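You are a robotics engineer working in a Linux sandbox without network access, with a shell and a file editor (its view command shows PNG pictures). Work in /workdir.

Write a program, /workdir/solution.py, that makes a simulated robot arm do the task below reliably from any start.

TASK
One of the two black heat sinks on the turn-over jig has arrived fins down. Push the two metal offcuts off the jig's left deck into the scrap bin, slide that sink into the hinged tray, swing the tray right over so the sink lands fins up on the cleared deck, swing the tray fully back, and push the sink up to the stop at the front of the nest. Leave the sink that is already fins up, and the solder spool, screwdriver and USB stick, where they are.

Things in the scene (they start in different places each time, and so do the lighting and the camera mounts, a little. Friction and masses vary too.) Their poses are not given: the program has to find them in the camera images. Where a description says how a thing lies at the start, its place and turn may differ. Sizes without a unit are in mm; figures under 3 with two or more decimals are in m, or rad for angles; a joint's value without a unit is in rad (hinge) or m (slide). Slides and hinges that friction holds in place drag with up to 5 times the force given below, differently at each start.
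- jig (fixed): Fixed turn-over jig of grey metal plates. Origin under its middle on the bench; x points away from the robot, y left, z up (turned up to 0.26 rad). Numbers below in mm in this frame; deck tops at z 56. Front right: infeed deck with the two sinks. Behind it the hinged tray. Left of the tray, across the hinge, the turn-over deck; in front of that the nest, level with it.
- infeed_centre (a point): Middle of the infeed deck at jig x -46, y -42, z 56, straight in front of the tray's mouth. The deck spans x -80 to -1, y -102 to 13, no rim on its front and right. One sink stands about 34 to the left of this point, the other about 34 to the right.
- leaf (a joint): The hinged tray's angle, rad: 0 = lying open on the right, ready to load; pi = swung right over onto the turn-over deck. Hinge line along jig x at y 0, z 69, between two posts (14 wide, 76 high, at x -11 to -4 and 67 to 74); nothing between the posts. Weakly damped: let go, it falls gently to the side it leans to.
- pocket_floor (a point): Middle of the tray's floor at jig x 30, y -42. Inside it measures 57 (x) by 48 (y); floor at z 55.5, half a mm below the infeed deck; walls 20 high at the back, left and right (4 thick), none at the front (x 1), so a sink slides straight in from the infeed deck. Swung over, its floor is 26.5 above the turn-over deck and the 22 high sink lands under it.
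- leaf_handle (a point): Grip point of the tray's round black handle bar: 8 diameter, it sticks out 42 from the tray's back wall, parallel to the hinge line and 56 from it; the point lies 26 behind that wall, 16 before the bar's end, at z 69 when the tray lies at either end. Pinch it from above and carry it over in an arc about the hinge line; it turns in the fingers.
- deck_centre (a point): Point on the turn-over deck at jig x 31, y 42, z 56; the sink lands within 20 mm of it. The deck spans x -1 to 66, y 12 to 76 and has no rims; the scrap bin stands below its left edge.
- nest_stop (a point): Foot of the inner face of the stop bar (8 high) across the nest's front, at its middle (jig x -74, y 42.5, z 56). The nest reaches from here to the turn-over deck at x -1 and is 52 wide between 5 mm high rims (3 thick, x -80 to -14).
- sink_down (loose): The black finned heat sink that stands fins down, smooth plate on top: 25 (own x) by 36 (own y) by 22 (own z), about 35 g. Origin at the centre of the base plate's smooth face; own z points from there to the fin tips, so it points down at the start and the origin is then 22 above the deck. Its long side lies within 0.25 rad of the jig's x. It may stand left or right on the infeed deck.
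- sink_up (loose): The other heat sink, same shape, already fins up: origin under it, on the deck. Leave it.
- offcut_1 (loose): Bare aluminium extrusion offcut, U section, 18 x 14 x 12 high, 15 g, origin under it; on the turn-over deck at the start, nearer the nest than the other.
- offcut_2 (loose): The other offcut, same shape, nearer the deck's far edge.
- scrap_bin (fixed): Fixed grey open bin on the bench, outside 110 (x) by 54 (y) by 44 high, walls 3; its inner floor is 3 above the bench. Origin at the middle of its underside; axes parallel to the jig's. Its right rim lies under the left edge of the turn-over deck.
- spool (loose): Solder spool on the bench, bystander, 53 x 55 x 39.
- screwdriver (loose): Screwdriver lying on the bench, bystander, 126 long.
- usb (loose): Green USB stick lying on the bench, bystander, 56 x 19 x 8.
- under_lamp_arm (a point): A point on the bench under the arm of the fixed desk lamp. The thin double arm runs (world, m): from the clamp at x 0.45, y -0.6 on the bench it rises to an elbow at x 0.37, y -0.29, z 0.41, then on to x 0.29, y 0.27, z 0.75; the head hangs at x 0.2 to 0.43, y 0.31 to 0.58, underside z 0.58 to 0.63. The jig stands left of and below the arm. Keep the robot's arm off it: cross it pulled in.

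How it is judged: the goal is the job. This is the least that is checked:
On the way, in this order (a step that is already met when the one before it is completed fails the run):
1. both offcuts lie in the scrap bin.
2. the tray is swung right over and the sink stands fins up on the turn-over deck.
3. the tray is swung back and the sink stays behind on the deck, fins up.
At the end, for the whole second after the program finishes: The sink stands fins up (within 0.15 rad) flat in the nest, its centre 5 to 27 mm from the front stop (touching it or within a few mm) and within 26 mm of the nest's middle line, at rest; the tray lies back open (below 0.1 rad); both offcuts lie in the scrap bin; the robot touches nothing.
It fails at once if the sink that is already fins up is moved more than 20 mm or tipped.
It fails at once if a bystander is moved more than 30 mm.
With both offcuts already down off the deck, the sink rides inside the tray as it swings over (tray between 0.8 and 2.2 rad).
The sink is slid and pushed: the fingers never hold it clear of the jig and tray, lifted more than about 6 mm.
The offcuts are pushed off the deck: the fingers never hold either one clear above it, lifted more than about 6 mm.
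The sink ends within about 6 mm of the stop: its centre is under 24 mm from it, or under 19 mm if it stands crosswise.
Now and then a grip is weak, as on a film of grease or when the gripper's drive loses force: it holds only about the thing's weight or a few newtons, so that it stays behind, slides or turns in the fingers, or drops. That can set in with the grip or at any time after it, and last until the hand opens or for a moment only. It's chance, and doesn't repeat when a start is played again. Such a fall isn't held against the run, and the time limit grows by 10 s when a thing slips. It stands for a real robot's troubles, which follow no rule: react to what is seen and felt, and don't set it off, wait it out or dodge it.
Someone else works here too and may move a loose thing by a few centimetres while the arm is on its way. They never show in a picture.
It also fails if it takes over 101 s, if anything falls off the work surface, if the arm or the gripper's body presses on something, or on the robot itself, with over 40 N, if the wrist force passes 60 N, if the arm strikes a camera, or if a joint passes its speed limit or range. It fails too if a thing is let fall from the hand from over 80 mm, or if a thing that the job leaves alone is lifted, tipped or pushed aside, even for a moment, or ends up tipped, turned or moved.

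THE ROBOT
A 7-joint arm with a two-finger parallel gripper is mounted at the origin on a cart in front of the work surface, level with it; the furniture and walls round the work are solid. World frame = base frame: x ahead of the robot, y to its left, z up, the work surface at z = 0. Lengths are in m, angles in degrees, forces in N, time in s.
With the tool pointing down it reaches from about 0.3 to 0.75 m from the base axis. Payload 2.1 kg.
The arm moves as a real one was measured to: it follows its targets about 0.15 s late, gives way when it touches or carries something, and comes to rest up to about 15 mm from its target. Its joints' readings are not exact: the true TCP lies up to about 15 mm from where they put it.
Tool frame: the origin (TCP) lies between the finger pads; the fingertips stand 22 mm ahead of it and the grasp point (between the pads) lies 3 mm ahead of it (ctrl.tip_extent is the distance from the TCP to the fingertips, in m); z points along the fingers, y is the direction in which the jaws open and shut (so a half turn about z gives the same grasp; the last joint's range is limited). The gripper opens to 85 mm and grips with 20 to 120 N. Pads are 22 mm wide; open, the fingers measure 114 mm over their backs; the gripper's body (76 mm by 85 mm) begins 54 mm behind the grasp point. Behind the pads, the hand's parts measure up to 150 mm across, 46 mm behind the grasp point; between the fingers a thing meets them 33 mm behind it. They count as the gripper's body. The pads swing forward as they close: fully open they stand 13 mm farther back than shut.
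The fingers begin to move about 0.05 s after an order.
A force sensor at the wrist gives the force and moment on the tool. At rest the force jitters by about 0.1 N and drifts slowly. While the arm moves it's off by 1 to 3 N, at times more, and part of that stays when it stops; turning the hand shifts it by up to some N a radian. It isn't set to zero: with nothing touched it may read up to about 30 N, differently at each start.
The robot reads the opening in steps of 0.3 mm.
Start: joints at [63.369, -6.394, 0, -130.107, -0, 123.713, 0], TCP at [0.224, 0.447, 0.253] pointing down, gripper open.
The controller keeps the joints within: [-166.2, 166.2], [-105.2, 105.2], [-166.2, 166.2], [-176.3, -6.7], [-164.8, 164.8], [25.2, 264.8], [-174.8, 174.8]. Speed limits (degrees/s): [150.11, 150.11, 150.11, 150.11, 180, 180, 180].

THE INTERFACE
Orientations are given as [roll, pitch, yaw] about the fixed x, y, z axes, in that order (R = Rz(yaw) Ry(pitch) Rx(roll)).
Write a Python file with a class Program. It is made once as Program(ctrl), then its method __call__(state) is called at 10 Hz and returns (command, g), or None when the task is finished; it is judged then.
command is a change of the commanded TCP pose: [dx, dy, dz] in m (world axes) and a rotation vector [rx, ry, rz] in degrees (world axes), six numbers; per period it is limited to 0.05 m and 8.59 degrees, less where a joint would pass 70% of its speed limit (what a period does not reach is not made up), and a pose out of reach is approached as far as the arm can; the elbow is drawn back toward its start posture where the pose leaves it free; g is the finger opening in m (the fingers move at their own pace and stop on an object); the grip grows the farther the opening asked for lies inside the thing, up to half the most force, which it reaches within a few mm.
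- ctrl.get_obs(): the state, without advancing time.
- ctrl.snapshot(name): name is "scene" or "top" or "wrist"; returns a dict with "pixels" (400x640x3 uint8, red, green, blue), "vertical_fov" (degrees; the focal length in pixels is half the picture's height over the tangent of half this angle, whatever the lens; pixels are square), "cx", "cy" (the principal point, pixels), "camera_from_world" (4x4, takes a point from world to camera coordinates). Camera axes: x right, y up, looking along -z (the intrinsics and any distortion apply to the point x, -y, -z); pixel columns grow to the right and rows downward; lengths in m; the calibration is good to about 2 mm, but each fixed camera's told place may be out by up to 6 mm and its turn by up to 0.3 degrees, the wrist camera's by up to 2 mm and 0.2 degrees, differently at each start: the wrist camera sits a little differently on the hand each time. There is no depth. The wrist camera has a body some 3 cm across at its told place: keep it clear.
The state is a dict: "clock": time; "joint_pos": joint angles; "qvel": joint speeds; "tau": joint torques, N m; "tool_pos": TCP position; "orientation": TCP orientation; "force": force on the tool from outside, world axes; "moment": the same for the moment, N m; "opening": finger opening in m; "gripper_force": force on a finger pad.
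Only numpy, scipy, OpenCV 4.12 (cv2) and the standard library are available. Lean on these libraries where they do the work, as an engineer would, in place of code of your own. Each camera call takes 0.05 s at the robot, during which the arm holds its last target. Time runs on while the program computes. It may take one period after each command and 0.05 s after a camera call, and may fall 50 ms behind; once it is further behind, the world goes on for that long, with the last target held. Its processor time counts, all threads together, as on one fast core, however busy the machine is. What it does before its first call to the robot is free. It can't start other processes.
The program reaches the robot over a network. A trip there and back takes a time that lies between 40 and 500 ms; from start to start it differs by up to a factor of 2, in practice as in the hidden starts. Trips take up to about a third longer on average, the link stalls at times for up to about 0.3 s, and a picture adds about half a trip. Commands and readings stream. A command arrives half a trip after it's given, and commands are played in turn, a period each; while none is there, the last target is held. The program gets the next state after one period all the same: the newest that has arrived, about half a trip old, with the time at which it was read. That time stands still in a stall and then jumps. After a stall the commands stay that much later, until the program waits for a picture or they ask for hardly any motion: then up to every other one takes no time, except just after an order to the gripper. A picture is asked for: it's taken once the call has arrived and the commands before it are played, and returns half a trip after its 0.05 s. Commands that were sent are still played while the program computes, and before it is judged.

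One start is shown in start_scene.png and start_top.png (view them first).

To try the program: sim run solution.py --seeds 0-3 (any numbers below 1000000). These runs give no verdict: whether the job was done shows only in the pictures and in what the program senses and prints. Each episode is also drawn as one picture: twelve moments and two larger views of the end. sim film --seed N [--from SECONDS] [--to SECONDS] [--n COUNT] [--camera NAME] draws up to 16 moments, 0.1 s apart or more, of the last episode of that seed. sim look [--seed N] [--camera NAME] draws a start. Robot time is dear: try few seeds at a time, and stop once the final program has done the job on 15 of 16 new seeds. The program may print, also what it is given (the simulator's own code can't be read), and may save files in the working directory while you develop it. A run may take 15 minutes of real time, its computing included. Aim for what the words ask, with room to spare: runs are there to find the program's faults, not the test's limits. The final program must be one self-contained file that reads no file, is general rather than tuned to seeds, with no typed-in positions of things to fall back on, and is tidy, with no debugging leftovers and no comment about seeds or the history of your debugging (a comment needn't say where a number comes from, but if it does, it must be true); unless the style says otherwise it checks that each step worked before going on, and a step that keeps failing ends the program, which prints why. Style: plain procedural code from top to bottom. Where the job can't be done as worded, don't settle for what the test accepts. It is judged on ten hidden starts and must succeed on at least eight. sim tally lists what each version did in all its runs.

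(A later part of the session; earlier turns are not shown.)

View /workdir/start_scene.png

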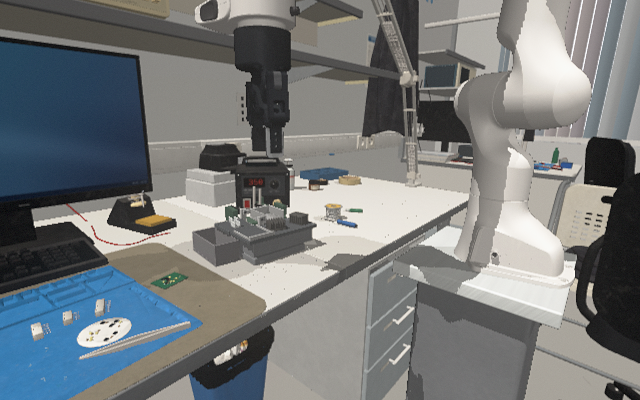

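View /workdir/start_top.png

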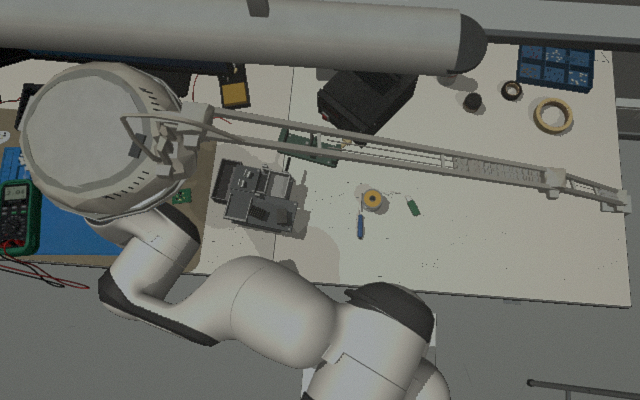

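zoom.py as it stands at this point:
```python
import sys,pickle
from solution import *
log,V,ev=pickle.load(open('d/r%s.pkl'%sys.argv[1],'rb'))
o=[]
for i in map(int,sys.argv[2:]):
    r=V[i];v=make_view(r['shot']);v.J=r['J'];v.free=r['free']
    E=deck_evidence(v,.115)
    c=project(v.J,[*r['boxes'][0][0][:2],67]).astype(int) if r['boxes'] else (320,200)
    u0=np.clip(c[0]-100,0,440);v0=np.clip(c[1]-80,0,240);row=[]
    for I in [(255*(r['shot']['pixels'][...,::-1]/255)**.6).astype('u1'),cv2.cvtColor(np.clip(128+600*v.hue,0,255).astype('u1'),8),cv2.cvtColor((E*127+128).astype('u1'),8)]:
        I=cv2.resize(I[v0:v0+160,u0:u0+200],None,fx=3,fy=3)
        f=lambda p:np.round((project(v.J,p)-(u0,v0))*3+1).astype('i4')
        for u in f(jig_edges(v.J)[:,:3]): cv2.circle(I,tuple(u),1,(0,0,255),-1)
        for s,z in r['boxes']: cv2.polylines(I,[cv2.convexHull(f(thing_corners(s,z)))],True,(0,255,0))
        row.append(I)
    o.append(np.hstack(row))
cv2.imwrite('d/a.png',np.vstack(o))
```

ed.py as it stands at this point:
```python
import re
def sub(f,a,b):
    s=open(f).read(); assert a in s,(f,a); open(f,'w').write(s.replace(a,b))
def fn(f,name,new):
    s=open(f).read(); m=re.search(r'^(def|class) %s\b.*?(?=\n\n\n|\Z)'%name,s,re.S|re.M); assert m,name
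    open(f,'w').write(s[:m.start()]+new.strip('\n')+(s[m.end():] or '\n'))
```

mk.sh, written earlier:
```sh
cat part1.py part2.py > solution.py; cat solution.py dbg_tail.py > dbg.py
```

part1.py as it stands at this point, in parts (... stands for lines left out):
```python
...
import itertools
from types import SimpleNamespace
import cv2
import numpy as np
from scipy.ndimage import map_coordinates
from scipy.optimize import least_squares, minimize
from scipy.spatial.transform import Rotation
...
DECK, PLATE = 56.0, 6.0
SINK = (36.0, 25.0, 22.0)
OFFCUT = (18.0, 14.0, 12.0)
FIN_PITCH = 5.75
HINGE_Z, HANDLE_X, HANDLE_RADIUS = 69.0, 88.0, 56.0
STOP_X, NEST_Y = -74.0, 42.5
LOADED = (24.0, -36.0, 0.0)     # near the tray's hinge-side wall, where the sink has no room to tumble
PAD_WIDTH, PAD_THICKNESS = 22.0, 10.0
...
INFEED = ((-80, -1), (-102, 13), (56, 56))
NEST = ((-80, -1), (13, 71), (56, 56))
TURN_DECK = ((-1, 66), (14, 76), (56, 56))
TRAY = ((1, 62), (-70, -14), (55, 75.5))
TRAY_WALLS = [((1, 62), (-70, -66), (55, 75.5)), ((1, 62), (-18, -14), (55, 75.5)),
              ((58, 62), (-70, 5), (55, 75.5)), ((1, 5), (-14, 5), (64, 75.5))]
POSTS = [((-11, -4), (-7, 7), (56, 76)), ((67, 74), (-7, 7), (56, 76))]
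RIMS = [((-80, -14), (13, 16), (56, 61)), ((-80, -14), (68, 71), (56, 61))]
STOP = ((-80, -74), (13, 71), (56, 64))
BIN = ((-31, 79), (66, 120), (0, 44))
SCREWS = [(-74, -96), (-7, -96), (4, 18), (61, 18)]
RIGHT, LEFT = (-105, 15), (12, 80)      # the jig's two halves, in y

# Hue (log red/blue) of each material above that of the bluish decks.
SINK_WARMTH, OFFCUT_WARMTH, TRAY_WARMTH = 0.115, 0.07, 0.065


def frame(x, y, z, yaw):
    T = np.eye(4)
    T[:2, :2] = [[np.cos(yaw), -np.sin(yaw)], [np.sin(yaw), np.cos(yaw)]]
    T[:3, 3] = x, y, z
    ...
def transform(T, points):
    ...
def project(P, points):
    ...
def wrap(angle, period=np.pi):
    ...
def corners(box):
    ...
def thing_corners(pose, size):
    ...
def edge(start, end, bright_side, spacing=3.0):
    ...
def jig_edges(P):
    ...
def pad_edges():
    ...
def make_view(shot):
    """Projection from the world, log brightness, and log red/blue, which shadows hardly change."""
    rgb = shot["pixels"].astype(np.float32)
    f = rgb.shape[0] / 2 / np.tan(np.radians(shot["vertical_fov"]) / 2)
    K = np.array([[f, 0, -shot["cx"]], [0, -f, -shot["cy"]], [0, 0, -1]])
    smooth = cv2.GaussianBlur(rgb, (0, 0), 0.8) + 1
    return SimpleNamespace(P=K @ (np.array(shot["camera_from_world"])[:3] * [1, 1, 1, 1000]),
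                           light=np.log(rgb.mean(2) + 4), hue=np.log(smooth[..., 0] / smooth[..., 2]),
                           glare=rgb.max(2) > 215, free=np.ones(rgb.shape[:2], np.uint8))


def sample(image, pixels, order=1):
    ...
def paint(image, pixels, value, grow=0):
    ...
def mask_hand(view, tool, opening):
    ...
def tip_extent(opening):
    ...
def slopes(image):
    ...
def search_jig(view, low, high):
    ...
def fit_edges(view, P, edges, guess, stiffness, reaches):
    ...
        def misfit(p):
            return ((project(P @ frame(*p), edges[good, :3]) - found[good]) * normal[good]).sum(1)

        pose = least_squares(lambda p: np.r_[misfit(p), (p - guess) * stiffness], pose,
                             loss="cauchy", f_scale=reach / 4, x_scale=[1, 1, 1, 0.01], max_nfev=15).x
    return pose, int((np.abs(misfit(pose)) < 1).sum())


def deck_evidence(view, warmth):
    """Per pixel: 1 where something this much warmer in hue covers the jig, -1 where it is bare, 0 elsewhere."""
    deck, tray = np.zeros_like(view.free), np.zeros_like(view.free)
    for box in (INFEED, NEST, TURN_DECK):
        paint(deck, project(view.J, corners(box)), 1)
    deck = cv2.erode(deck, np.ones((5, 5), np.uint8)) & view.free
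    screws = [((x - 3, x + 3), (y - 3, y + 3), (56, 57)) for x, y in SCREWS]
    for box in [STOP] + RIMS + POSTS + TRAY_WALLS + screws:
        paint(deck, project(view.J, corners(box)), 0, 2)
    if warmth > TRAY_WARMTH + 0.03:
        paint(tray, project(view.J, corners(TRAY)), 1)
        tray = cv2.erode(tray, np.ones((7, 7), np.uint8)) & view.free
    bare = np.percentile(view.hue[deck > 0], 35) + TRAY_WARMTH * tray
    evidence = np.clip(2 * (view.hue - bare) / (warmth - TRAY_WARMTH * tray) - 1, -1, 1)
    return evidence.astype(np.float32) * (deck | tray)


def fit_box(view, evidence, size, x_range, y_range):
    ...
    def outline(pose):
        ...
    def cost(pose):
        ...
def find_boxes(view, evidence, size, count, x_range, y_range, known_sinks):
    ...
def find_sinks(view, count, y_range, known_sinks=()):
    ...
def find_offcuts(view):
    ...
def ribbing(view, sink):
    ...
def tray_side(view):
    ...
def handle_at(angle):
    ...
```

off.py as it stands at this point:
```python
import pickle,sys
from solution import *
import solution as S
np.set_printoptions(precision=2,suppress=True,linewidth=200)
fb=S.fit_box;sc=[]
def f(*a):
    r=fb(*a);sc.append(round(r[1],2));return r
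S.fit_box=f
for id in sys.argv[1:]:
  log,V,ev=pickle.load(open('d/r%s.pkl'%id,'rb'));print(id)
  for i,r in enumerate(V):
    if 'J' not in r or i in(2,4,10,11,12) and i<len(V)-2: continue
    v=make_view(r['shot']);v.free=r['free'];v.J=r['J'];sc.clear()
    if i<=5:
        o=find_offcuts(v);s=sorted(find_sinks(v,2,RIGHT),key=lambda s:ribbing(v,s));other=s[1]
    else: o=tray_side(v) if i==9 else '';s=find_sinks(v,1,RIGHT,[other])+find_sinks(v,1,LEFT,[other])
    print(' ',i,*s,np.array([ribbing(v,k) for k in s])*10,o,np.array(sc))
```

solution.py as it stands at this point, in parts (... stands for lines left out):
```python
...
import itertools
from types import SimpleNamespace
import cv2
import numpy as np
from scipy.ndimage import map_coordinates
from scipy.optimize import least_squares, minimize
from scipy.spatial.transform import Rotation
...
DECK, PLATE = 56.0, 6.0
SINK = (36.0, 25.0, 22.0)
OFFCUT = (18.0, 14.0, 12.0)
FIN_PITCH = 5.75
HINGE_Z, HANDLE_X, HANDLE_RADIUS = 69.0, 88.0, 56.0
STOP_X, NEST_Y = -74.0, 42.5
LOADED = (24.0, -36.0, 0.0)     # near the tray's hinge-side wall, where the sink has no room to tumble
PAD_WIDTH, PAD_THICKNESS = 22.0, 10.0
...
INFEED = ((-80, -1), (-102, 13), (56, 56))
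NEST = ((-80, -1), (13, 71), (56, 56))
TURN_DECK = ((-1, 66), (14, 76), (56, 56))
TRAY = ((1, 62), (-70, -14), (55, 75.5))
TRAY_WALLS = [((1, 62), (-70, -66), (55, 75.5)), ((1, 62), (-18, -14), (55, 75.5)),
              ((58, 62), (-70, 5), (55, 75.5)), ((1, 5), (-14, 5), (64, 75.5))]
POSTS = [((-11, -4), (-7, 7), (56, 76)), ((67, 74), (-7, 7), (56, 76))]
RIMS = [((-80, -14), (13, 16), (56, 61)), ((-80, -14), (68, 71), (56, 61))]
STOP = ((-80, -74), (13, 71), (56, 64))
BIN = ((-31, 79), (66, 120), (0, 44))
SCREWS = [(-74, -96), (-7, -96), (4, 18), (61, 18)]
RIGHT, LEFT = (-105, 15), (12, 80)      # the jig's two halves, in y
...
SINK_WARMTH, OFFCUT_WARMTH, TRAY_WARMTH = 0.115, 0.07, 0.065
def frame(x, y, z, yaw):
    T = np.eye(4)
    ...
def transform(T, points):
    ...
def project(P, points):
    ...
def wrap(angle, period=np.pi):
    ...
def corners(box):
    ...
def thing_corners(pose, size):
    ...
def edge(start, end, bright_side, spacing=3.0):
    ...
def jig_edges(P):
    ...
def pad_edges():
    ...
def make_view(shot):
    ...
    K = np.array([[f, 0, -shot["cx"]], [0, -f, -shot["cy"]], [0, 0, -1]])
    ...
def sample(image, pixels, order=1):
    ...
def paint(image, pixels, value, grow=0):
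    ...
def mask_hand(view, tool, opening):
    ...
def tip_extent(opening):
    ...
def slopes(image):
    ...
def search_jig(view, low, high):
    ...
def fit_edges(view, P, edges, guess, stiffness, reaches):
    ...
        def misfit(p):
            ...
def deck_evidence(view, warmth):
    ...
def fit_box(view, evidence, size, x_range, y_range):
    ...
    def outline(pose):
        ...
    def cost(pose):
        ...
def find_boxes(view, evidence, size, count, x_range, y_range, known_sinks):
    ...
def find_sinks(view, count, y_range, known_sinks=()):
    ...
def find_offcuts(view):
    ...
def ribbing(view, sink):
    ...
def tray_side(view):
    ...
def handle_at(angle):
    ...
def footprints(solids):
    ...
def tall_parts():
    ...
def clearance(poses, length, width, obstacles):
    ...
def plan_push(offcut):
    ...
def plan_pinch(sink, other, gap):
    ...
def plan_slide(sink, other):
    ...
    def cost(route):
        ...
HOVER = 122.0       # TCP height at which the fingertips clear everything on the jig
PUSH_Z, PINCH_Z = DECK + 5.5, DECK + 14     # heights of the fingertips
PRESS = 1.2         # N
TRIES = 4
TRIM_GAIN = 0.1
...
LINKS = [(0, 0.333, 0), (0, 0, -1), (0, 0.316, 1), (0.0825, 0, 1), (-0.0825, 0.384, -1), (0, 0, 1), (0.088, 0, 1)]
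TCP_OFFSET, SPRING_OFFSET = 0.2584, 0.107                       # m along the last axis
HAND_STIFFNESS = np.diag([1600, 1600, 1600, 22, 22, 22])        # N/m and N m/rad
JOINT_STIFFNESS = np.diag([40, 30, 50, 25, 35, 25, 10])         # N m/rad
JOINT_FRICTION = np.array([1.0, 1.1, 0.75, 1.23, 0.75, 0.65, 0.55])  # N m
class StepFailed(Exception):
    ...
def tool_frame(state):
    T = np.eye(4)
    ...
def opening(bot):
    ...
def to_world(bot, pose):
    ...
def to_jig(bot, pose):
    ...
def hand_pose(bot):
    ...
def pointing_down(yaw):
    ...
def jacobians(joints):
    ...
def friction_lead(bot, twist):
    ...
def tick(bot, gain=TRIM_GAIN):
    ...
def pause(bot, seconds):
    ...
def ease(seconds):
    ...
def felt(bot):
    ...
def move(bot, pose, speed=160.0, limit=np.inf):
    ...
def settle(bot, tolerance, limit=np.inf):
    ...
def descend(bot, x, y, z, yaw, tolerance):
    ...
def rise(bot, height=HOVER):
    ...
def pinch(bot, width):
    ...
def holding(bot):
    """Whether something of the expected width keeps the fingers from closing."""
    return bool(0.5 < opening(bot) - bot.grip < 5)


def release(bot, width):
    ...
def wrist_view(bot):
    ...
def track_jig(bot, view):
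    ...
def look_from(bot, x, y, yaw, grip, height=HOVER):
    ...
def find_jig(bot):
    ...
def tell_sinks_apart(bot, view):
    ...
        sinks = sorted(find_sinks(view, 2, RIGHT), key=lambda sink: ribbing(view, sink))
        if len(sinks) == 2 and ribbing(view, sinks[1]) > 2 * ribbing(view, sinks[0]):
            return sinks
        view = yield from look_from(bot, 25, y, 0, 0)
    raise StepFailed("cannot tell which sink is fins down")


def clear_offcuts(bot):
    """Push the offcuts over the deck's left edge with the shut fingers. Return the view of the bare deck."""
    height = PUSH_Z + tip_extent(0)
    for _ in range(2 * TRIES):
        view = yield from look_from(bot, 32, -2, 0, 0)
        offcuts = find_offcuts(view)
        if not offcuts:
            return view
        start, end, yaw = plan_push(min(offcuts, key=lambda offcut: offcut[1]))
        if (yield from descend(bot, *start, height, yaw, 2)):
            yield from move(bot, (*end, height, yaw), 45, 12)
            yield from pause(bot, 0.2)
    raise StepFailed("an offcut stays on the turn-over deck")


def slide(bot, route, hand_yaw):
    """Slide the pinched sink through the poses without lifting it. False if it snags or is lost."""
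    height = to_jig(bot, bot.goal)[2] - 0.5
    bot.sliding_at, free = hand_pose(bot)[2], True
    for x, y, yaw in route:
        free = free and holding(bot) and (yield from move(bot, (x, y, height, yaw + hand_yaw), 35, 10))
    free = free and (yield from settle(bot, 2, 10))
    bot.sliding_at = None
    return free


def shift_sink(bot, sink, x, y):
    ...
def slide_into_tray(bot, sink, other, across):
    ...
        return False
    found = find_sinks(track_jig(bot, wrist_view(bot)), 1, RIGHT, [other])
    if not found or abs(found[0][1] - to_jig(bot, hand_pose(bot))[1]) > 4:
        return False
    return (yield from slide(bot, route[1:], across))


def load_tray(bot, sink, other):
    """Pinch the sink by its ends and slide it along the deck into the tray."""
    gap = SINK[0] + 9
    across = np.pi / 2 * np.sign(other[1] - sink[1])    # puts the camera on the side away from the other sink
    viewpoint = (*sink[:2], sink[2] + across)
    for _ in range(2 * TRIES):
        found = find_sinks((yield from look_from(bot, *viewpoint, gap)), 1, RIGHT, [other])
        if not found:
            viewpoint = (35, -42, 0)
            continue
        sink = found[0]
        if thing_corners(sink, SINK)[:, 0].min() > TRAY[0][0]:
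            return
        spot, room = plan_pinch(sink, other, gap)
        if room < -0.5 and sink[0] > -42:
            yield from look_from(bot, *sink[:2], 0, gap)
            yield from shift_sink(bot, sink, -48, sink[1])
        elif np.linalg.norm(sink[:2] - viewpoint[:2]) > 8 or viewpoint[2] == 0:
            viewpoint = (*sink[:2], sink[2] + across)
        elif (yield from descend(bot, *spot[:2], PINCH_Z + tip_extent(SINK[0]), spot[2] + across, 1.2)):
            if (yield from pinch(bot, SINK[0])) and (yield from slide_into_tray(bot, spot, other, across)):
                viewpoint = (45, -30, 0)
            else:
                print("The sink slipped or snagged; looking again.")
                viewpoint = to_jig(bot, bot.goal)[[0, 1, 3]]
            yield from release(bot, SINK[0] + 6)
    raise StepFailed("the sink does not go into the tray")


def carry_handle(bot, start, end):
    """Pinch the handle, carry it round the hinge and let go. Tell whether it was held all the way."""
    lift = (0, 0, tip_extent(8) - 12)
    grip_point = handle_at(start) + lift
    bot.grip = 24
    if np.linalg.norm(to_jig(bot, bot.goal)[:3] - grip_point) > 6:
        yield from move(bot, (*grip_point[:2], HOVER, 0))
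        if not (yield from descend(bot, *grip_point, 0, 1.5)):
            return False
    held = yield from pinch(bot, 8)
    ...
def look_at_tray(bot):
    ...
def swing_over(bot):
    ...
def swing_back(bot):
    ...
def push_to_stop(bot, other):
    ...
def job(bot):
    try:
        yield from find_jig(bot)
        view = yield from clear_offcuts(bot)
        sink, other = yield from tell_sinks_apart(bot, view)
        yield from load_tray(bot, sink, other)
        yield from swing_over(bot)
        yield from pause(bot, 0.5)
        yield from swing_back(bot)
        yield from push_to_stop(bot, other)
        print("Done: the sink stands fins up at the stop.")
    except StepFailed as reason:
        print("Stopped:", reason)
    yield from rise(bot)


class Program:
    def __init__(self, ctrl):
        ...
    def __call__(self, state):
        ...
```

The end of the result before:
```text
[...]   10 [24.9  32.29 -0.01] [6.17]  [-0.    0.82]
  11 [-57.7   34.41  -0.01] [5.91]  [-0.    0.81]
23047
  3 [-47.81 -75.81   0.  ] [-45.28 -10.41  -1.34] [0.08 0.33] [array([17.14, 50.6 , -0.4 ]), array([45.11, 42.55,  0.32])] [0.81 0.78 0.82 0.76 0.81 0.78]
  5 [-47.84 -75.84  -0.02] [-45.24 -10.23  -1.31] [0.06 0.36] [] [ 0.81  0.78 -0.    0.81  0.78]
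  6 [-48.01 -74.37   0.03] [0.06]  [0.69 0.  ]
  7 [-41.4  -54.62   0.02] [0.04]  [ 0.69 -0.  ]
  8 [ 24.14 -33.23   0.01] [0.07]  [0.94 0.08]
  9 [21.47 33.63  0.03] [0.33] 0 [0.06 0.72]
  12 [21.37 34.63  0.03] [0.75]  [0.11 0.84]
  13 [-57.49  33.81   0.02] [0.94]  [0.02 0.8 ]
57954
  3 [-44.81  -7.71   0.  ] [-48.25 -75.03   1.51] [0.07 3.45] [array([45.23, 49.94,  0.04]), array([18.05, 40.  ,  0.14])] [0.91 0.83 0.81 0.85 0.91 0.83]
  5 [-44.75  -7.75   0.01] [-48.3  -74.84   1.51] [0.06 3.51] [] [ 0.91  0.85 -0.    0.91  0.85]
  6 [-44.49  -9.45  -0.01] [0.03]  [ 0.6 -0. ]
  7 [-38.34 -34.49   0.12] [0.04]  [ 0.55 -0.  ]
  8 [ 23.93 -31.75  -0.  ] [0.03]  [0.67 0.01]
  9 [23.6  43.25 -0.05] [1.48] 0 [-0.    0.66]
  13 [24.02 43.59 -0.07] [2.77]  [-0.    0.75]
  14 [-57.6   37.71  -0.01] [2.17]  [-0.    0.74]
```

```bash
cd /workdir; cat > zoom.py <<'E'
import sys,pickle
from solution import *
o=[]
for a in sys.argv[1:]:
    id,i,w,x,y=a.split(',')
    log,V,ev=pickle.load(open('d/r%s.pkl'%id,'rb'))
    r=V[int(i)];v=make_view(r['shot']);v.J=r['J'];v.free=r['free']
    E=deck_evidence(v,float(w))
    c=project(v.J,[float(x),float(y),62]).astype(int)
    u0=np.clip(c[0]-80,0,480);v0=np.clip(c[1]-70,0,260);row=[]
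    for I in [r['shot']['pixels'][...,::-1],cv2.cvtColor(np.clip(128+600*v.hue,0,255).astype('u1'),8),cv2.cvtColor((E*127+128).astype('u1'),8)]:
        row.append(cv2.resize(I[v0:v0+140,u0:u0+160],None,fx=2,fy=2))
    o.append(np.vstack(row))
cv2.imwrite('d/a.png',np.hstack(o))
E
python3 zoom.py 1929,3,.07,30,45 6920,3,.07,30,45 6920,5,.07,30,45 6920,8,.115,25,-40 57954,8,.115,25,-40
```

View /workdir/d/a.png

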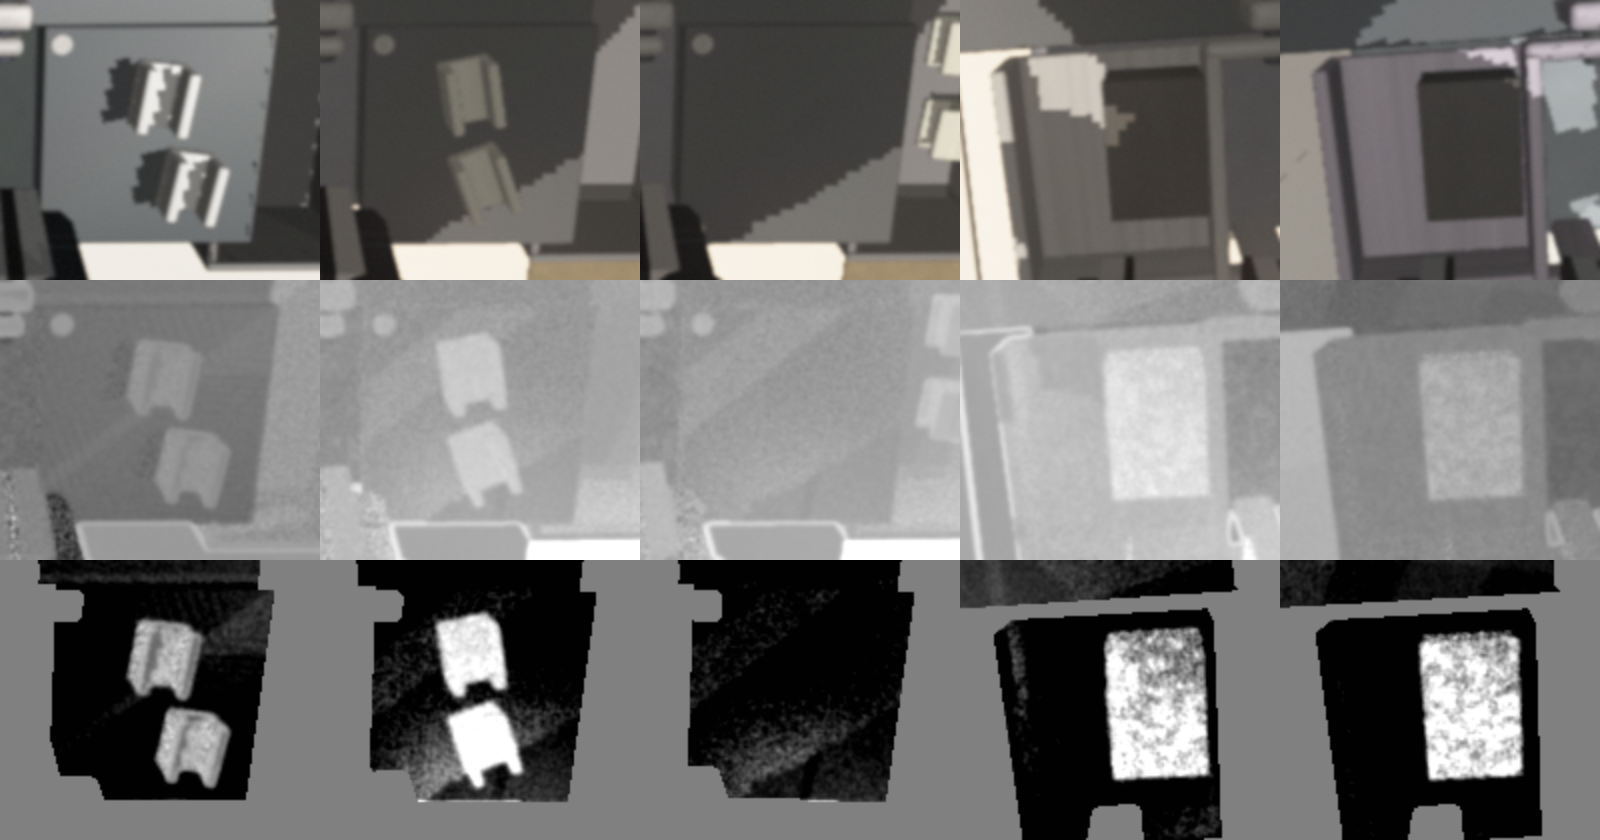

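```bash
cd /workdir; for s in $(seq 1 48); do f=$(sim look --seed $s --camera top | awk '{print $2}'); mv $f d/t$s.png; done
cat > st.py <<'E'
import pickle
from solution import *
np.set_printoptions(precision=3,suppress=True,linewidth=200)
log,pics=pickle.load(open('d/probe_330528.pkl','rb'));o=[];R=[]
for s in range(1,49):
    p=dict(pics[0]);p['pixels']=cv2.imread(f'd/t{s}.png')[...,::-1];v=make_view(p)
    j=search_jig(v,(120,-450),(800,650));j2,n=fit_edges(v,v.P,jig_edges(v.P@frame(*j))[37:],j,[.1,.1,10,20],(4,2));J=v.P@frame(*j2)
    X,Y=np.meshgrid(np.arange(-90,80),np.arange(-110,90));u=project(J,np.dstack([X,Y,X*0+60])).astype('f4')
    F=cv2.remap(p['pixels'],u[...,0],u[...,1],1);o.append(np.clip(F[...,::-1]*1.5,0,255).astype('u1'));F=F.astype(float)
    def c(m): k=np.log(F[m].mean(0));return np.array([k[0]-k[2],k[1]-(k[0]+k[2])/2])
    b=lambda a,b,c,d:(X>a)&(X<b)&(Y>c)&(Y<d)
    deck=c(b(-65,-10,25,60));L=F.mean(2);m=b(5,55,30,62)
    r=np.r_[c(b(-75,-10,-50,-35))-deck,c(b(5,60,66,73))-deck,c(b(-54,-40,-82,-68)|b(-54,-40,-16,-2))-deck,c(m&(L>np.percentile(L[m],85)))-deck,c(b(10,50,-58,-26))-deck];R.append(r);print(s,j[[0,1,3]],r)
print(np.mean(R,0),np.std(R,0),np.min(R,0),np.max(R,0),sep='\n')
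cv2.imwrite('d/a.png',np.vstack([np.hstack(o[i:i+12]) for i in range(0,48,12)]))
E
python3 st.py
```

View /workdir/d/a.png

```text
1 [435.   382.5    0.04] [-0.001 -0.001 -0.007  0.003 -0.008  0.004  0.05   0.018  0.021  0.   ]
2 [417.5 302.5  -0.2] [-0.001 -0.002  0.01  -0.007  0.088 -0.006  0.033 -0.007  0.056 -0.011]
3 [412.5  280.    -0.08] [ 0.001  0.005 -0.013  0.006  0.087  0.003  0.048  0.002  0.061 -0.031]
4 [390.  295.   -0.2] [ 0.001  0.001  0.001 -0.     0.093  0.001  0.018 -0.011  0.036 -0.043]
5 [405.   315.    -0.16] [ 0.003 -0.     0.012 -0.003  0.094  0.001 -0.035 -0.009  0.046 -0.048]
6 [435.   320.    -0.24] [-0.004 -0.003 -0.004  0.003  0.07   0.002  0.043 -0.008  0.045 -0.025]
7 [400.   325.    -0.12] [ 0.004  0.001  0.019 -0.001  0.089 -0.002  0.046 -0.008  0.068  0.007]
8 [395.   360.     0.04] [ 0.005  0.002 -0.02  -0.006  0.085  0.003 -0.103 -0.018 -0.012 -0.005]
9 [430.  285.   -0.2] [ 0.008 -0.001  0.014 -0.002  0.025  0.005  0.027 -0.006  0.018  0.005]
10 [397.5  302.5   -0.16] [-0.004 -0.     0.002 -0.006  0.069 -0.003  0.018 -0.008 -0.006 -0.019]
11 [405.   277.5   -0.32] [ 0.001  0.003  0.002 -0.003  0.102  0.005  0.072  0.002  0.061 -0.005]
12 [442.5  342.5   -0.32] [ 0.006 -0.002  0.002  0.     0.094  0.001  0.061 -0.007  0.052  0.02 ]
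13 [437.5  295.    -0.24] [0.002 0.    0.007 0.005 0.077 0.001 0.033 0.009 0.042 0.027]
14 [387.5 295.    0. ] [ 0.003 -0.002  0.002  0.001  0.103  0.002  0.033 -0.007  0.046 -0.023]
15 [422.5  310.    -0.32] [ 0.002 -0.002  0.004  0.     0.069 -0.005  0.03  -0.01   0.022 -0.009]
16 [430.   295.    -0.12] [ 0.    -0.002  0.003 -0.006  0.093  0.002  0.063 -0.014  0.054  0.023]
17 [402.5 295.   -0.2] [ 0.009  0.002 -0.012 -0.003  0.     0.001 -0.023  0.007  0.013 -0.006]
18 [407.5  285.    -0.32] [ 0.005  0.002  0.004 -0.     0.089  0.003  0.049 -0.003  0.024  0.   ]
19 [410.   287.5   -0.24] [-0.002 -0.003  0.015 -0.004  0.077 -0.001  0.023 -0.012  0.058  0.007]
20 [427.5  327.5   -0.08] [-0.008  0.    -0.01   0.006  0.097  0.001  0.079  0.01   0.036 -0.026]
21 [417.5  335.    -0.32] [ 0.01   0.     0.03  -0.003  0.022  0.003  0.067 -0.01   0.034 -0.008]
22 [407.5 292.5   0. ] [-0.002  0.    -0.007  0.008  0.063  0.005 -0.018 -0.006 -0.001 -0.002]
23 [417.5  312.5   -0.24] [ 0.    -0.012  0.008 -0.019  0.119 -0.011  0.06  -0.027  0.051 -0.047]
24 [442.5 305.   -0.2] [ 0.006  0.003  0.019  0.004  0.038  0.006  0.042 -0.003  0.046 -0.003]
25 [387.5  320.    -0.04] [ 0.007 -0.004  0.007  0.004  0.065 -0.001  0.053 -0.004  0.05  -0.032]
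26 [407.5  307.5   -0.32] [ 0.002 -0.002 -0.    -0.006  0.088 -0.003  0.053 -0.001  0.028 -0.006]
27 [417.5  325.    -0.24] [ 0.005 -0.002  0.     0.003  0.095  0.     0.054 -0.017  0.036  0.004]
28 [375.   315.    -0.28] [ 0.01   0.002 -0.015 -0.005 -0.006  0.     0.077 -0.001  0.031 -0.009]
29 [397.5  297.5   -0.16] [ 0.004 -0.005  0.002 -0.006  0.1   -0.005  0.066 -0.023  0.017 -0.019]
30 [422.5  287.5   -0.12] [ 0.002  0.005 -0.008  0.002  0.087  0.005  0.043 -0.002  0.06   0.002]
31 [405.   297.5   -0.16] [ 0.014 -0.002 -0.002 -0.003  0.006 -0.007 -0.005 -0.009  0.029 -0.   ]
32 [405.   327.5   -0.16] [ 0.001 -0.004 -0.006 -0.003  0.093  0.003  0.091 -0.009  0.089 -0.007]
33 [397.5  305.    -0.28] [-0.004  0.001 -0.006 -0.003  0.097  0.004  0.092 -0.017  0.079 -0.004]
34 [435.  322.5   0. ] [ 0.003  0.003  0.002  0.002  0.004  0.005 -0.027 -0.008  0.023 -0.005]
35 [427.5  312.5   -0.16] [ 0.008  0.006  0.004 -0.001  0.014  0.003  0.003 -0.013  0.02   0.006]
36 [397.5  262.5   -0.24] [ 0.003 -0.     0.001  0.002  0.068  0.007 -0.001 -0.005  0.009  0.001]
37 [410.  302.5   0. ] [-0.001  0.002 -0.006 -0.001  0.075  0.003  0.046 -0.008  0.022 -0.008]
38 [380.  310.   -0.2] [-0.001  0.002 -0.005  0.004  0.068 -0.005  0.051  0.002  0.052  0.013]
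39 [460.   297.5   -0.24] [ 0.002 -0.001 -0.003  0.001  0.097 -0.001  0.01  -0.01   0.026  0.003]
40 [445.   292.5   -0.32] [ 0.002  0.005  0.016 -0.007  0.018  0.007  0.016 -0.005  0.031  0.008]
41 [380.   292.5   -0.08] [ 0.013 -0.     0.007 -0.005  0.072  0.     0.04  -0.018  0.041 -0.011]
42 [400.   312.5   -0.12] [-0.     0.001 -0.006 -0.    -0.007 -0.003  0.022 -0.006  0.017 -0.012]
43 [417.5  317.5    0.04] [-0.002 -0.002 -0.006 -0.006  0.102 -0.002 -0.037 -0.001  0.026 -0.029]
44 [412.5  312.5   -0.16] [-0.001  0.002 -0.005  0.005  0.098  0.001  0.05  -0.012  0.074  0.008]
45 [402.5  292.5    0.08] [ 0.004  0.     0.021 -0.005  0.08  -0.002  0.068  0.001  0.053 -0.022]
46 [432.5  270.    -0.12] [ 0.004 -0.    -0.002 -0.006  0.112 -0.004  0.012 -0.01   0.038 -0.04 ]
47 [432.5  275.    -0.32] [-0.002  0.002 -0.005  0.011  0.099  0.002  0.078 -0.015  0.047  0.03 ]
48 [377.5  312.5   -0.12] [ 0.004  0.003 -0.017  0.003 -0.013  0.001 -0.017  0.002  0.033 -0.009]
[ 0.003  0.     0.001 -0.001  0.068  0.001  0.032 -0.007  0.038 -0.007]
[0.004 0.003 0.01  0.005 0.037 0.004 0.038 0.008 0.021 0.018]
[-0.008 -0.012 -0.02  -0.019 -0.013 -0.011 -0.103 -0.027 -0.012 -0.048]
[0.014 0.006 0.03  0.011 0.119 0.007 0.092 0.018 0.089 0.03 ]
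```

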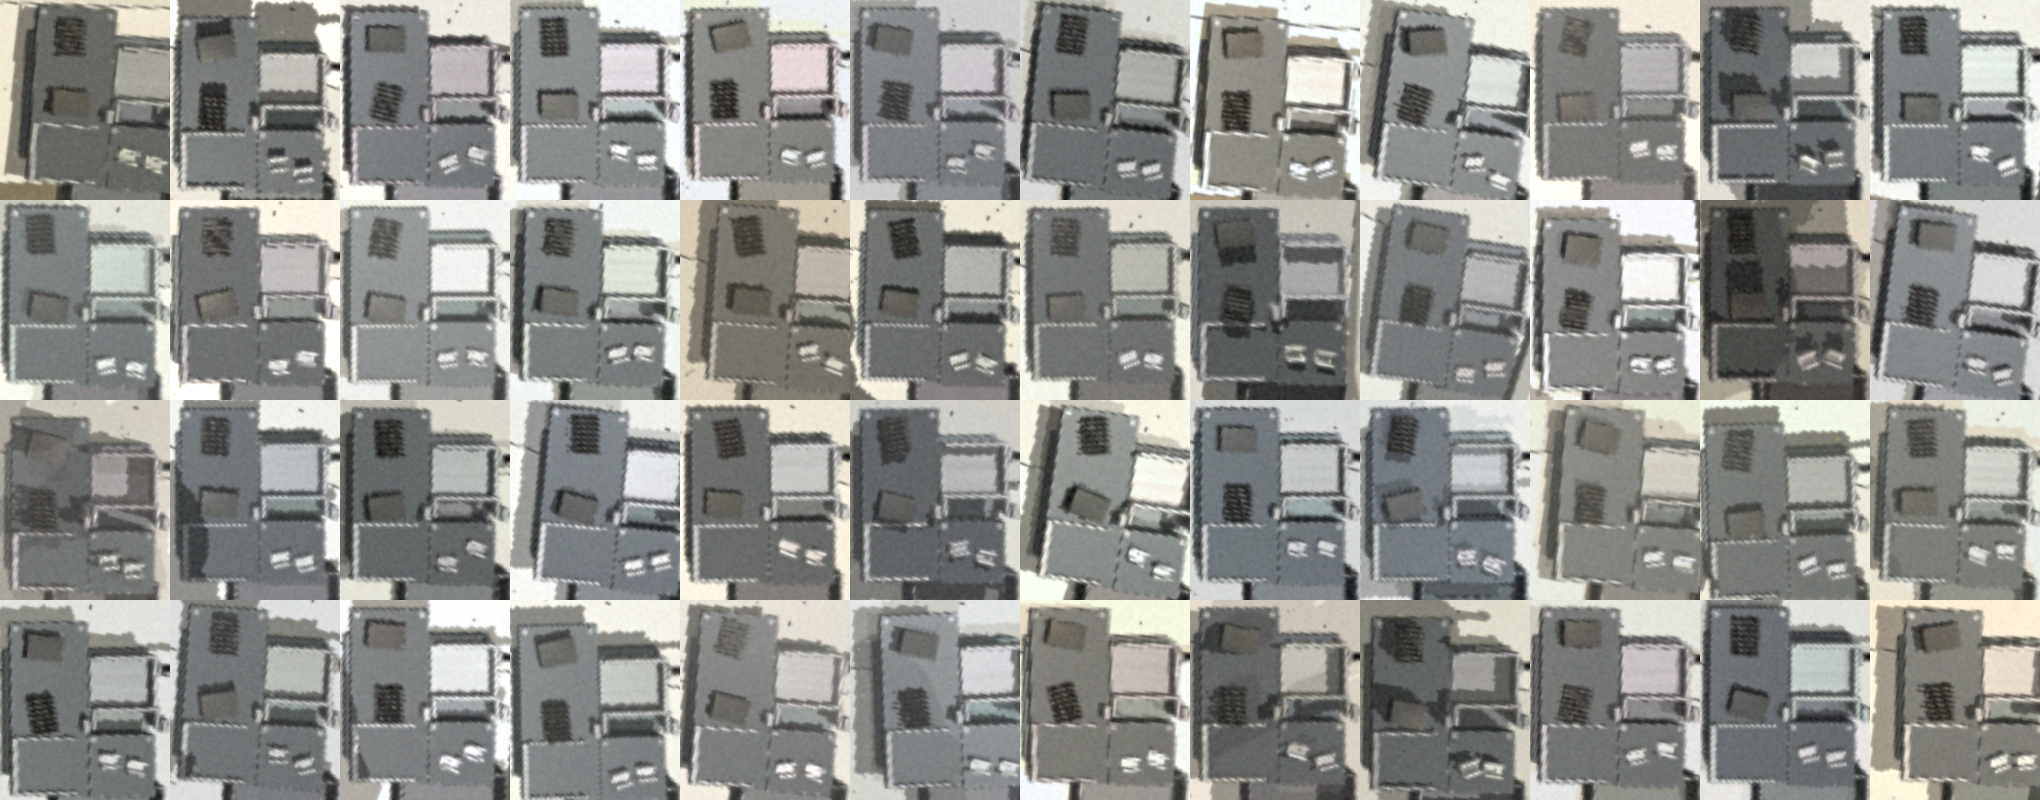

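```bash
cd /workdir; python3 - <<'E'
from ed import *
A,B='part1.py','part2.py'
fn(A,'deck_evidence','''
def deck_evidence(view, warmth):
    """Per pixel: 1 where something this much warmer in hue covers the decks, -1 on bare deck, 0 elsewhere."""
    deck = np.zeros_like(view.free)
    for box in (INFEED, NEST, TURN_DECK):
        paint(deck, project(view.J, corners(box)), 1)
    deck = cv2.erode(deck, np.ones((7, 7), np.uint8)) & view.free
    screws = [((x - 3, x + 3), (y - 3, y + 3), (DECK, DECK + 1)) for x, y in SCREWS]
    for box in [STOP] + RIMS + POSTS + TRAY_WALLS + screws:
        paint(deck, project(view.J, corners(box)), 0, 2)
    bare = np.percentile(view.hue[deck > 0], 35)
    return np.clip(2 * (view.hue - bare) / warmth - 1, -1, 1) * deck
''')
sub(A,"SINK_WARMTH, OFFCUT_WARMTH, TRAY_WARMTH = 0.115, 0.07, 0.065","SINK_WARMTH, OFFCUT_WARMTH = 0.11, 0.065")
sub(A,"glare=rgb.max(2) > 215","glare=rgb.mean(2) > 190")
fn(B,'clear_offcuts','''
def clear_offcuts(bot):
    """Push the offcuts over the deck's left edge with the shut fingers. Return the view of the bare deck."""
    height = PUSH_Z + tip_extent(0)
    for pushes in range(2 * TRIES):
        view = yield from look_from(bot, 32, -2, 0, 0)
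        offcuts = find_offcuts(view)
        if not offcuts and pushes < 2:
            offcuts = find_offcuts((yield from look_from(bot, 70, NEST_Y, 0, 0)))
        if not offcuts and not pushes:
            raise StepFailed("the offcuts are not to be seen")
        if not offcuts:
            return view
        start, end, yaw = plan_push(min(offcuts, key=lambda offcut: offcut[1]))
        if (yield from descend(bot, *start, height, yaw, 2)):
            yield from move(bot, (*end, height, yaw), 45, 12)
            yield from pause(bot, 0.2)
    raise StepFailed("an offcut stays on the turn-over deck")
''')
fn(B,'load_tray','''
def load_tray(bot, sink, other):
    """Pinch the sink by its ends and slide it along the deck into the tray."""
    gap = SINK[0] + 9
    across = np.pi / 2 * np.sign(other[1] - sink[1])    # puts the camera on the side away from the other sink
    for _ in range(2 * TRIES):
        expected = sink
        view = yield from look_from(bot, *sink[:2], sink[2] + across, gap)
        if sink[0] < 0:     # further in, the sink is where the hand left it and does not show against the deck
            found = (find_sinks(view, 1, RIGHT, [other])
                     or find_sinks((yield from look_from(bot, 20, -42, 0, gap)), 1, RIGHT, [other]))
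            if not found:
                raise StepFailed("the fins-down sink is no longer on the infeed deck")
            sink = found[0]
        if np.linalg.norm((sink - expected)[:2]) > 8:
            print("The sink has moved; following it.")
            continue
        spot, room = plan_pinch(sink, other, gap)
        if room < -0.5 and -42 < sink[0] < -15:
            yield from look_from(bot, *sink[:2], 0, gap)
            yield from shift_sink(bot, sink, -48, sink[1])
            sink = np.array([-48, sink[1], 0])
        elif (yield from descend(bot, *spot[:2], PINCH_Z + tip_extent(SINK[0]), spot[2] + across, 1.2)):
            arrived = (yield from pinch(bot, SINK[0])) and (yield from slide_into_tray(bot, spot, other, across))
            yield from release(bot, SINK[0] + 6)
            sink = to_jig(bot, bot.goal)[[0, 1, 3]] - (0, 0, across)
            if arrived:
                left_behind = find_sinks((yield from look_from(bot, 45, -30, 0, 24)), 1, RIGHT, [other])
                if not left_behind:
                    return
                sink = left_behind[0]
            print("The sink slipped or snagged; looking again.")
    raise StepFailed("the sink does not go into the tray")
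''')
sub(B,"free = free and (yield from settle(bot, 2, 10))","free = free and (yield from settle(bot, 2, 10)) and holding(bot)")
sub(B,"    return bool(0.5 < opening(bot) - bot.grip < 5)","""    excess = opening(bot) - bot.grip
    return bool(excess < 5 and (excess > 0.5 or bot.state["gripper_force"] > 10))""")
sub('off.py',"np.array(sc))","np.array(sc),np.exp(np.percentile(v.light[deck_evidence(v,.11)<-.5],99)).round()-4)")
E
sh mk.sh; python3 off.py 25691 6920 1929 23047 57954 | grep -E '^  (3|5|8) '; sim run dbg.py --seeds 4-8
```

```text
  3 [-49.45 -73.96   0.14] [-46.55 -10.13   1.5 ] [0.04 0.61] [array([41.54, 44.93, -0.32]), array([14.58, 45.51, -0.21])] [0.8  0.75 0.91 0.93 0.8  0.75] 138.0
  5 [-49.56 -73.92   0.14] [-46.6  -10.07   1.49] [0.05 0.77] [] [ 0.8   0.76 -0.    0.8   0.76] 137.0
  8 []  [-0.   0.1] 141.0
  3 [-47.43 -10.61   0.03] [-49.03 -74.73   1.56] [0.03 4.06] [array([42.37, 46.21,  0.32]), array([15.83, 40.58,  0.21])] [0.84 0.79 0.78 0.77 0.84 0.79] 127.0
  5 [-47.77 -10.7    0.04] [-49.2  -74.74   1.55] [0.03 3.98] [] [0.85 0.82 0.09 0.85 0.82] 127.0
  8 []  [-0.    0.02] 131.0
  3 [-48.5  -76.18  -0.24] [-49.52  -6.45  -1.5 ] [0.03 4.39] [array([17.39, 44.23, -0.1 ]), array([43.97, 54.41, -0.12])] [0.74 0.79 0.5  0.45 0.74 0.79] 171.0
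  5 [-48.35 -75.84  -0.21] [-49.34  -6.48  -1.5 ] [0.02 4.73] [] [ 0.74  0.78 -0.    0.74  0.78] 171.0
  8 []  [-0.    0.07] 161.0
  3 [-47.9  -75.8   -0.01] [-45.4  -10.36  -1.33] [0.08 0.33] [array([17.1 , 50.62, -0.39]), array([45.12, 42.5 ,  0.32])] [0.82 0.79 0.86 0.79 0.82 0.79] 145.0
  5 [-47.73 -75.86  -0.01] [-45.4  -10.17  -1.33] [0.07 0.33] [] [ 0.83  0.79 -0.    0.83  0.79] 144.0
  8 []  [-0.    0.08] 140.0
  3 [-44.81  -7.7    0.  ] [-48.24 -74.96   1.51] [0.07 3.37] [array([45.57, 50.07, -0.02]), array([18.02, 39.99,  0.14])] [0.93 0.83 0.84 0.88 0.93 0.83] 139.0
  5 [-44.95  -7.75  -0.01] [-48.29 -74.83   1.51] [0.07 3.55] [] [ 0.93  0.84 -0.    0.93  0.84] 139.0
  8 []  [-0.    0.01] 138.0
seed 4: ran (58.55 s, 0.57 s of it while the program computed)
  peaks (forces smoothed over 0.04 s; joint_speed as a share of its limit): {'wrist_N': 12.92, 'joint_speed': 0.38}
  printed:
    16.8 clear_offcuts () -> 
    16.8 tell_sinks_apart ( ) -> ([-44.97  -7.81  -0.01] [-48.32 -74.82   1.51])
    31.1 load_tray ( [-44.97  -7.81  -0.01] [-48.32 -74.82   1.51]) -> None
    39.6 carry_handle ( 0 3.142) -> True
    45.0 carry_handle ( 3.142 0) -> True
    48.0 look_at_tray () -> 0
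    55.3 move ( (-37.000 46.500 83.380 0) 9 2) -> False
    57.1 push_to_stop ( [-48.32 -74.82   1.51]) -> None
    Done: the sink stands fins up at the stop.
    ID 57954 jig [423.02 274.37   3.47  -0.2 ] 57.1 fit_box  -> ([-55.31  40.38   0.  ] 0.810)
seed 5: ran (70.04 s, 0.51 s of it while the program computed)
  peaks (forces smoothed over 0.04 s; joint_speed as a share of its limit): {'wrist_N': 13.24, 'joint_speed': 0.35}
  printed:
    15.8 clear_offcuts () -> 
    15.8 tell_sinks_apart ( ) -> ([-45.05 -78.65  -0.24] [-49.48 -11.19   1.52])
    The sink slipped or snagged; looking again.
    The sink slipped or snagged; looking again.
    38.6 load_tray ( [-45.05 -78.65  -0.24] [-49.48 -11.19   1.52]) -> None
    45.9 carry_handle ( 0 3.142) -> True
    50.7 carry_handle ( 3.142 0) -> True
    53.0 look_at_tray () -> 0
    59.8 shift_sink ( [20.9  32.34  0.03] 20.899 42.500) -> None
    67.0 move ( (-37.000 40.500 83.380 0) 9 2) -> False
    68.7 push_to_stop ( [-49.48 -11.19   1.52]) -> None
    Done: the sink stands fins up at the stop.
    ID 10643 jig [417.18 306.65   3.66  -0.16] 68.7 fit_box  -> ([-56.35  36.7   -0.05] 0.804)
seed 6: ran (56.77 s, 0.52 s of it while the program computed)
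  peaks (forces smoothed over 0.04 s; joint_speed as a share of its limit): {'wrist_N': 13.39, 'joint_speed': 0.37}
  printed:
    16.5 clear_offcuts () -> 
    16.5 tell_sinks_apart ( ) -> ([-51.49 -73.56   0.17] [-46.3  -10.08  -1.44])
    30.8 load_tray ( [-51.49 -73.56   0.17] [-46.3  -10.08  -1.44]) -> None
    38.5 carry_handle ( 0 3.142) -> True
    43.5 carry_handle ( 3.142 0) -> True
    46.2 look_at_tray () -> 0
    53.4 move ( (-37.000 40.500 83.380 0) 9 2) -> False
    55.4 push_to_stop ( [-46.3  -10.08  -1.44]) -> None
    Done: the sink stands fins up at the stop.
    ID 24824 jig [411.51 303.73   4.26  -0.14] 55.4 fit_box  -> ([-58.72  35.08   0.02] 0.790)
seed 7: ran (64.39 s, 0.57 s of it while the program computed)
  peaks (forces smoothed over 0.04 s; joint_speed as a share of its limit): {'wrist_N': 13.69, 'joint_speed': 0.4}
  printed:
    17.0 clear_offcuts () -> 
    17.0 tell_sinks_apart ( ) -> ([-45.47  -8.31  -0.09] [-49.6  -76.78   1.57])
    31.4 load_tray ( [-45.47  -8.31  -0.09] [-49.6  -76.78   1.57]) -> None
    39.2 carry_handle ( 0 3.142) -> True
    44.3 carry_handle ( 3.142 0) -> True
    47.1 look_at_tray () -> 0
    53.4 shift_sink ( [21.29 31.92  0.01] 21.293 42.500) -> None
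    61.0 move ( (-37.000 40.500 83.380 0) 9 2) -> False
    63.0 push_to_stop ( [-49.6  -76.78   1.57]) -> None
    Done: the sink stands fins up at the stop.
    ID 13656 jig [413.07 286.82   4.13  -0.17] 63.0 fit_box  -> ([-55.82  35.69   0.02] 0.872)
seed 8: ran (54.54 s, 0.52 s of it while the program computed)
  peaks (forces smoothed over 0.04 s; joint_speed as a share of its limit): {'wrist_N': 12.48, 'joint_speed': 0.36}
  printed:
    16.1 clear_offcuts () -> 
    16.1 tell_sinks_apart ( ) -> ([-50.41 -81.71  -0.12] [-50.68  -7.09   1.54])
    29.3 load_tray ( [-50.41 -81.71  -0.12] [-50.68  -7.09   1.54]) -> None
    36.5 carry_handle ( 0 3.142) -> True
    41.4 carry_handle ( 3.142 0) -> True
    44.0 look_at_tray () -> 0
    53.2 push_to_stop ( [-50.68  -7.09   1.54]) -> None
    Done: the sink stands fins up at the stop.
    ID 1238 jig [424.45 348.11   4.2   -0.01] 53.2 fit_box  -> ([-58.79  33.76   0.03] 0.793)
seed 4 drawn, picture: /workdir/pics/film_15_4.png
seed 5 drawn, picture: /workdir/pics/film_15_5.png
seed 6 drawn, picture: /workdir/pics/film_15_6.png
seed 7 drawn, picture: /workdir/pics/film_15_7.png
seed 8 drawn, picture: /workdir/pics/film_15_8.png
5 run
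```

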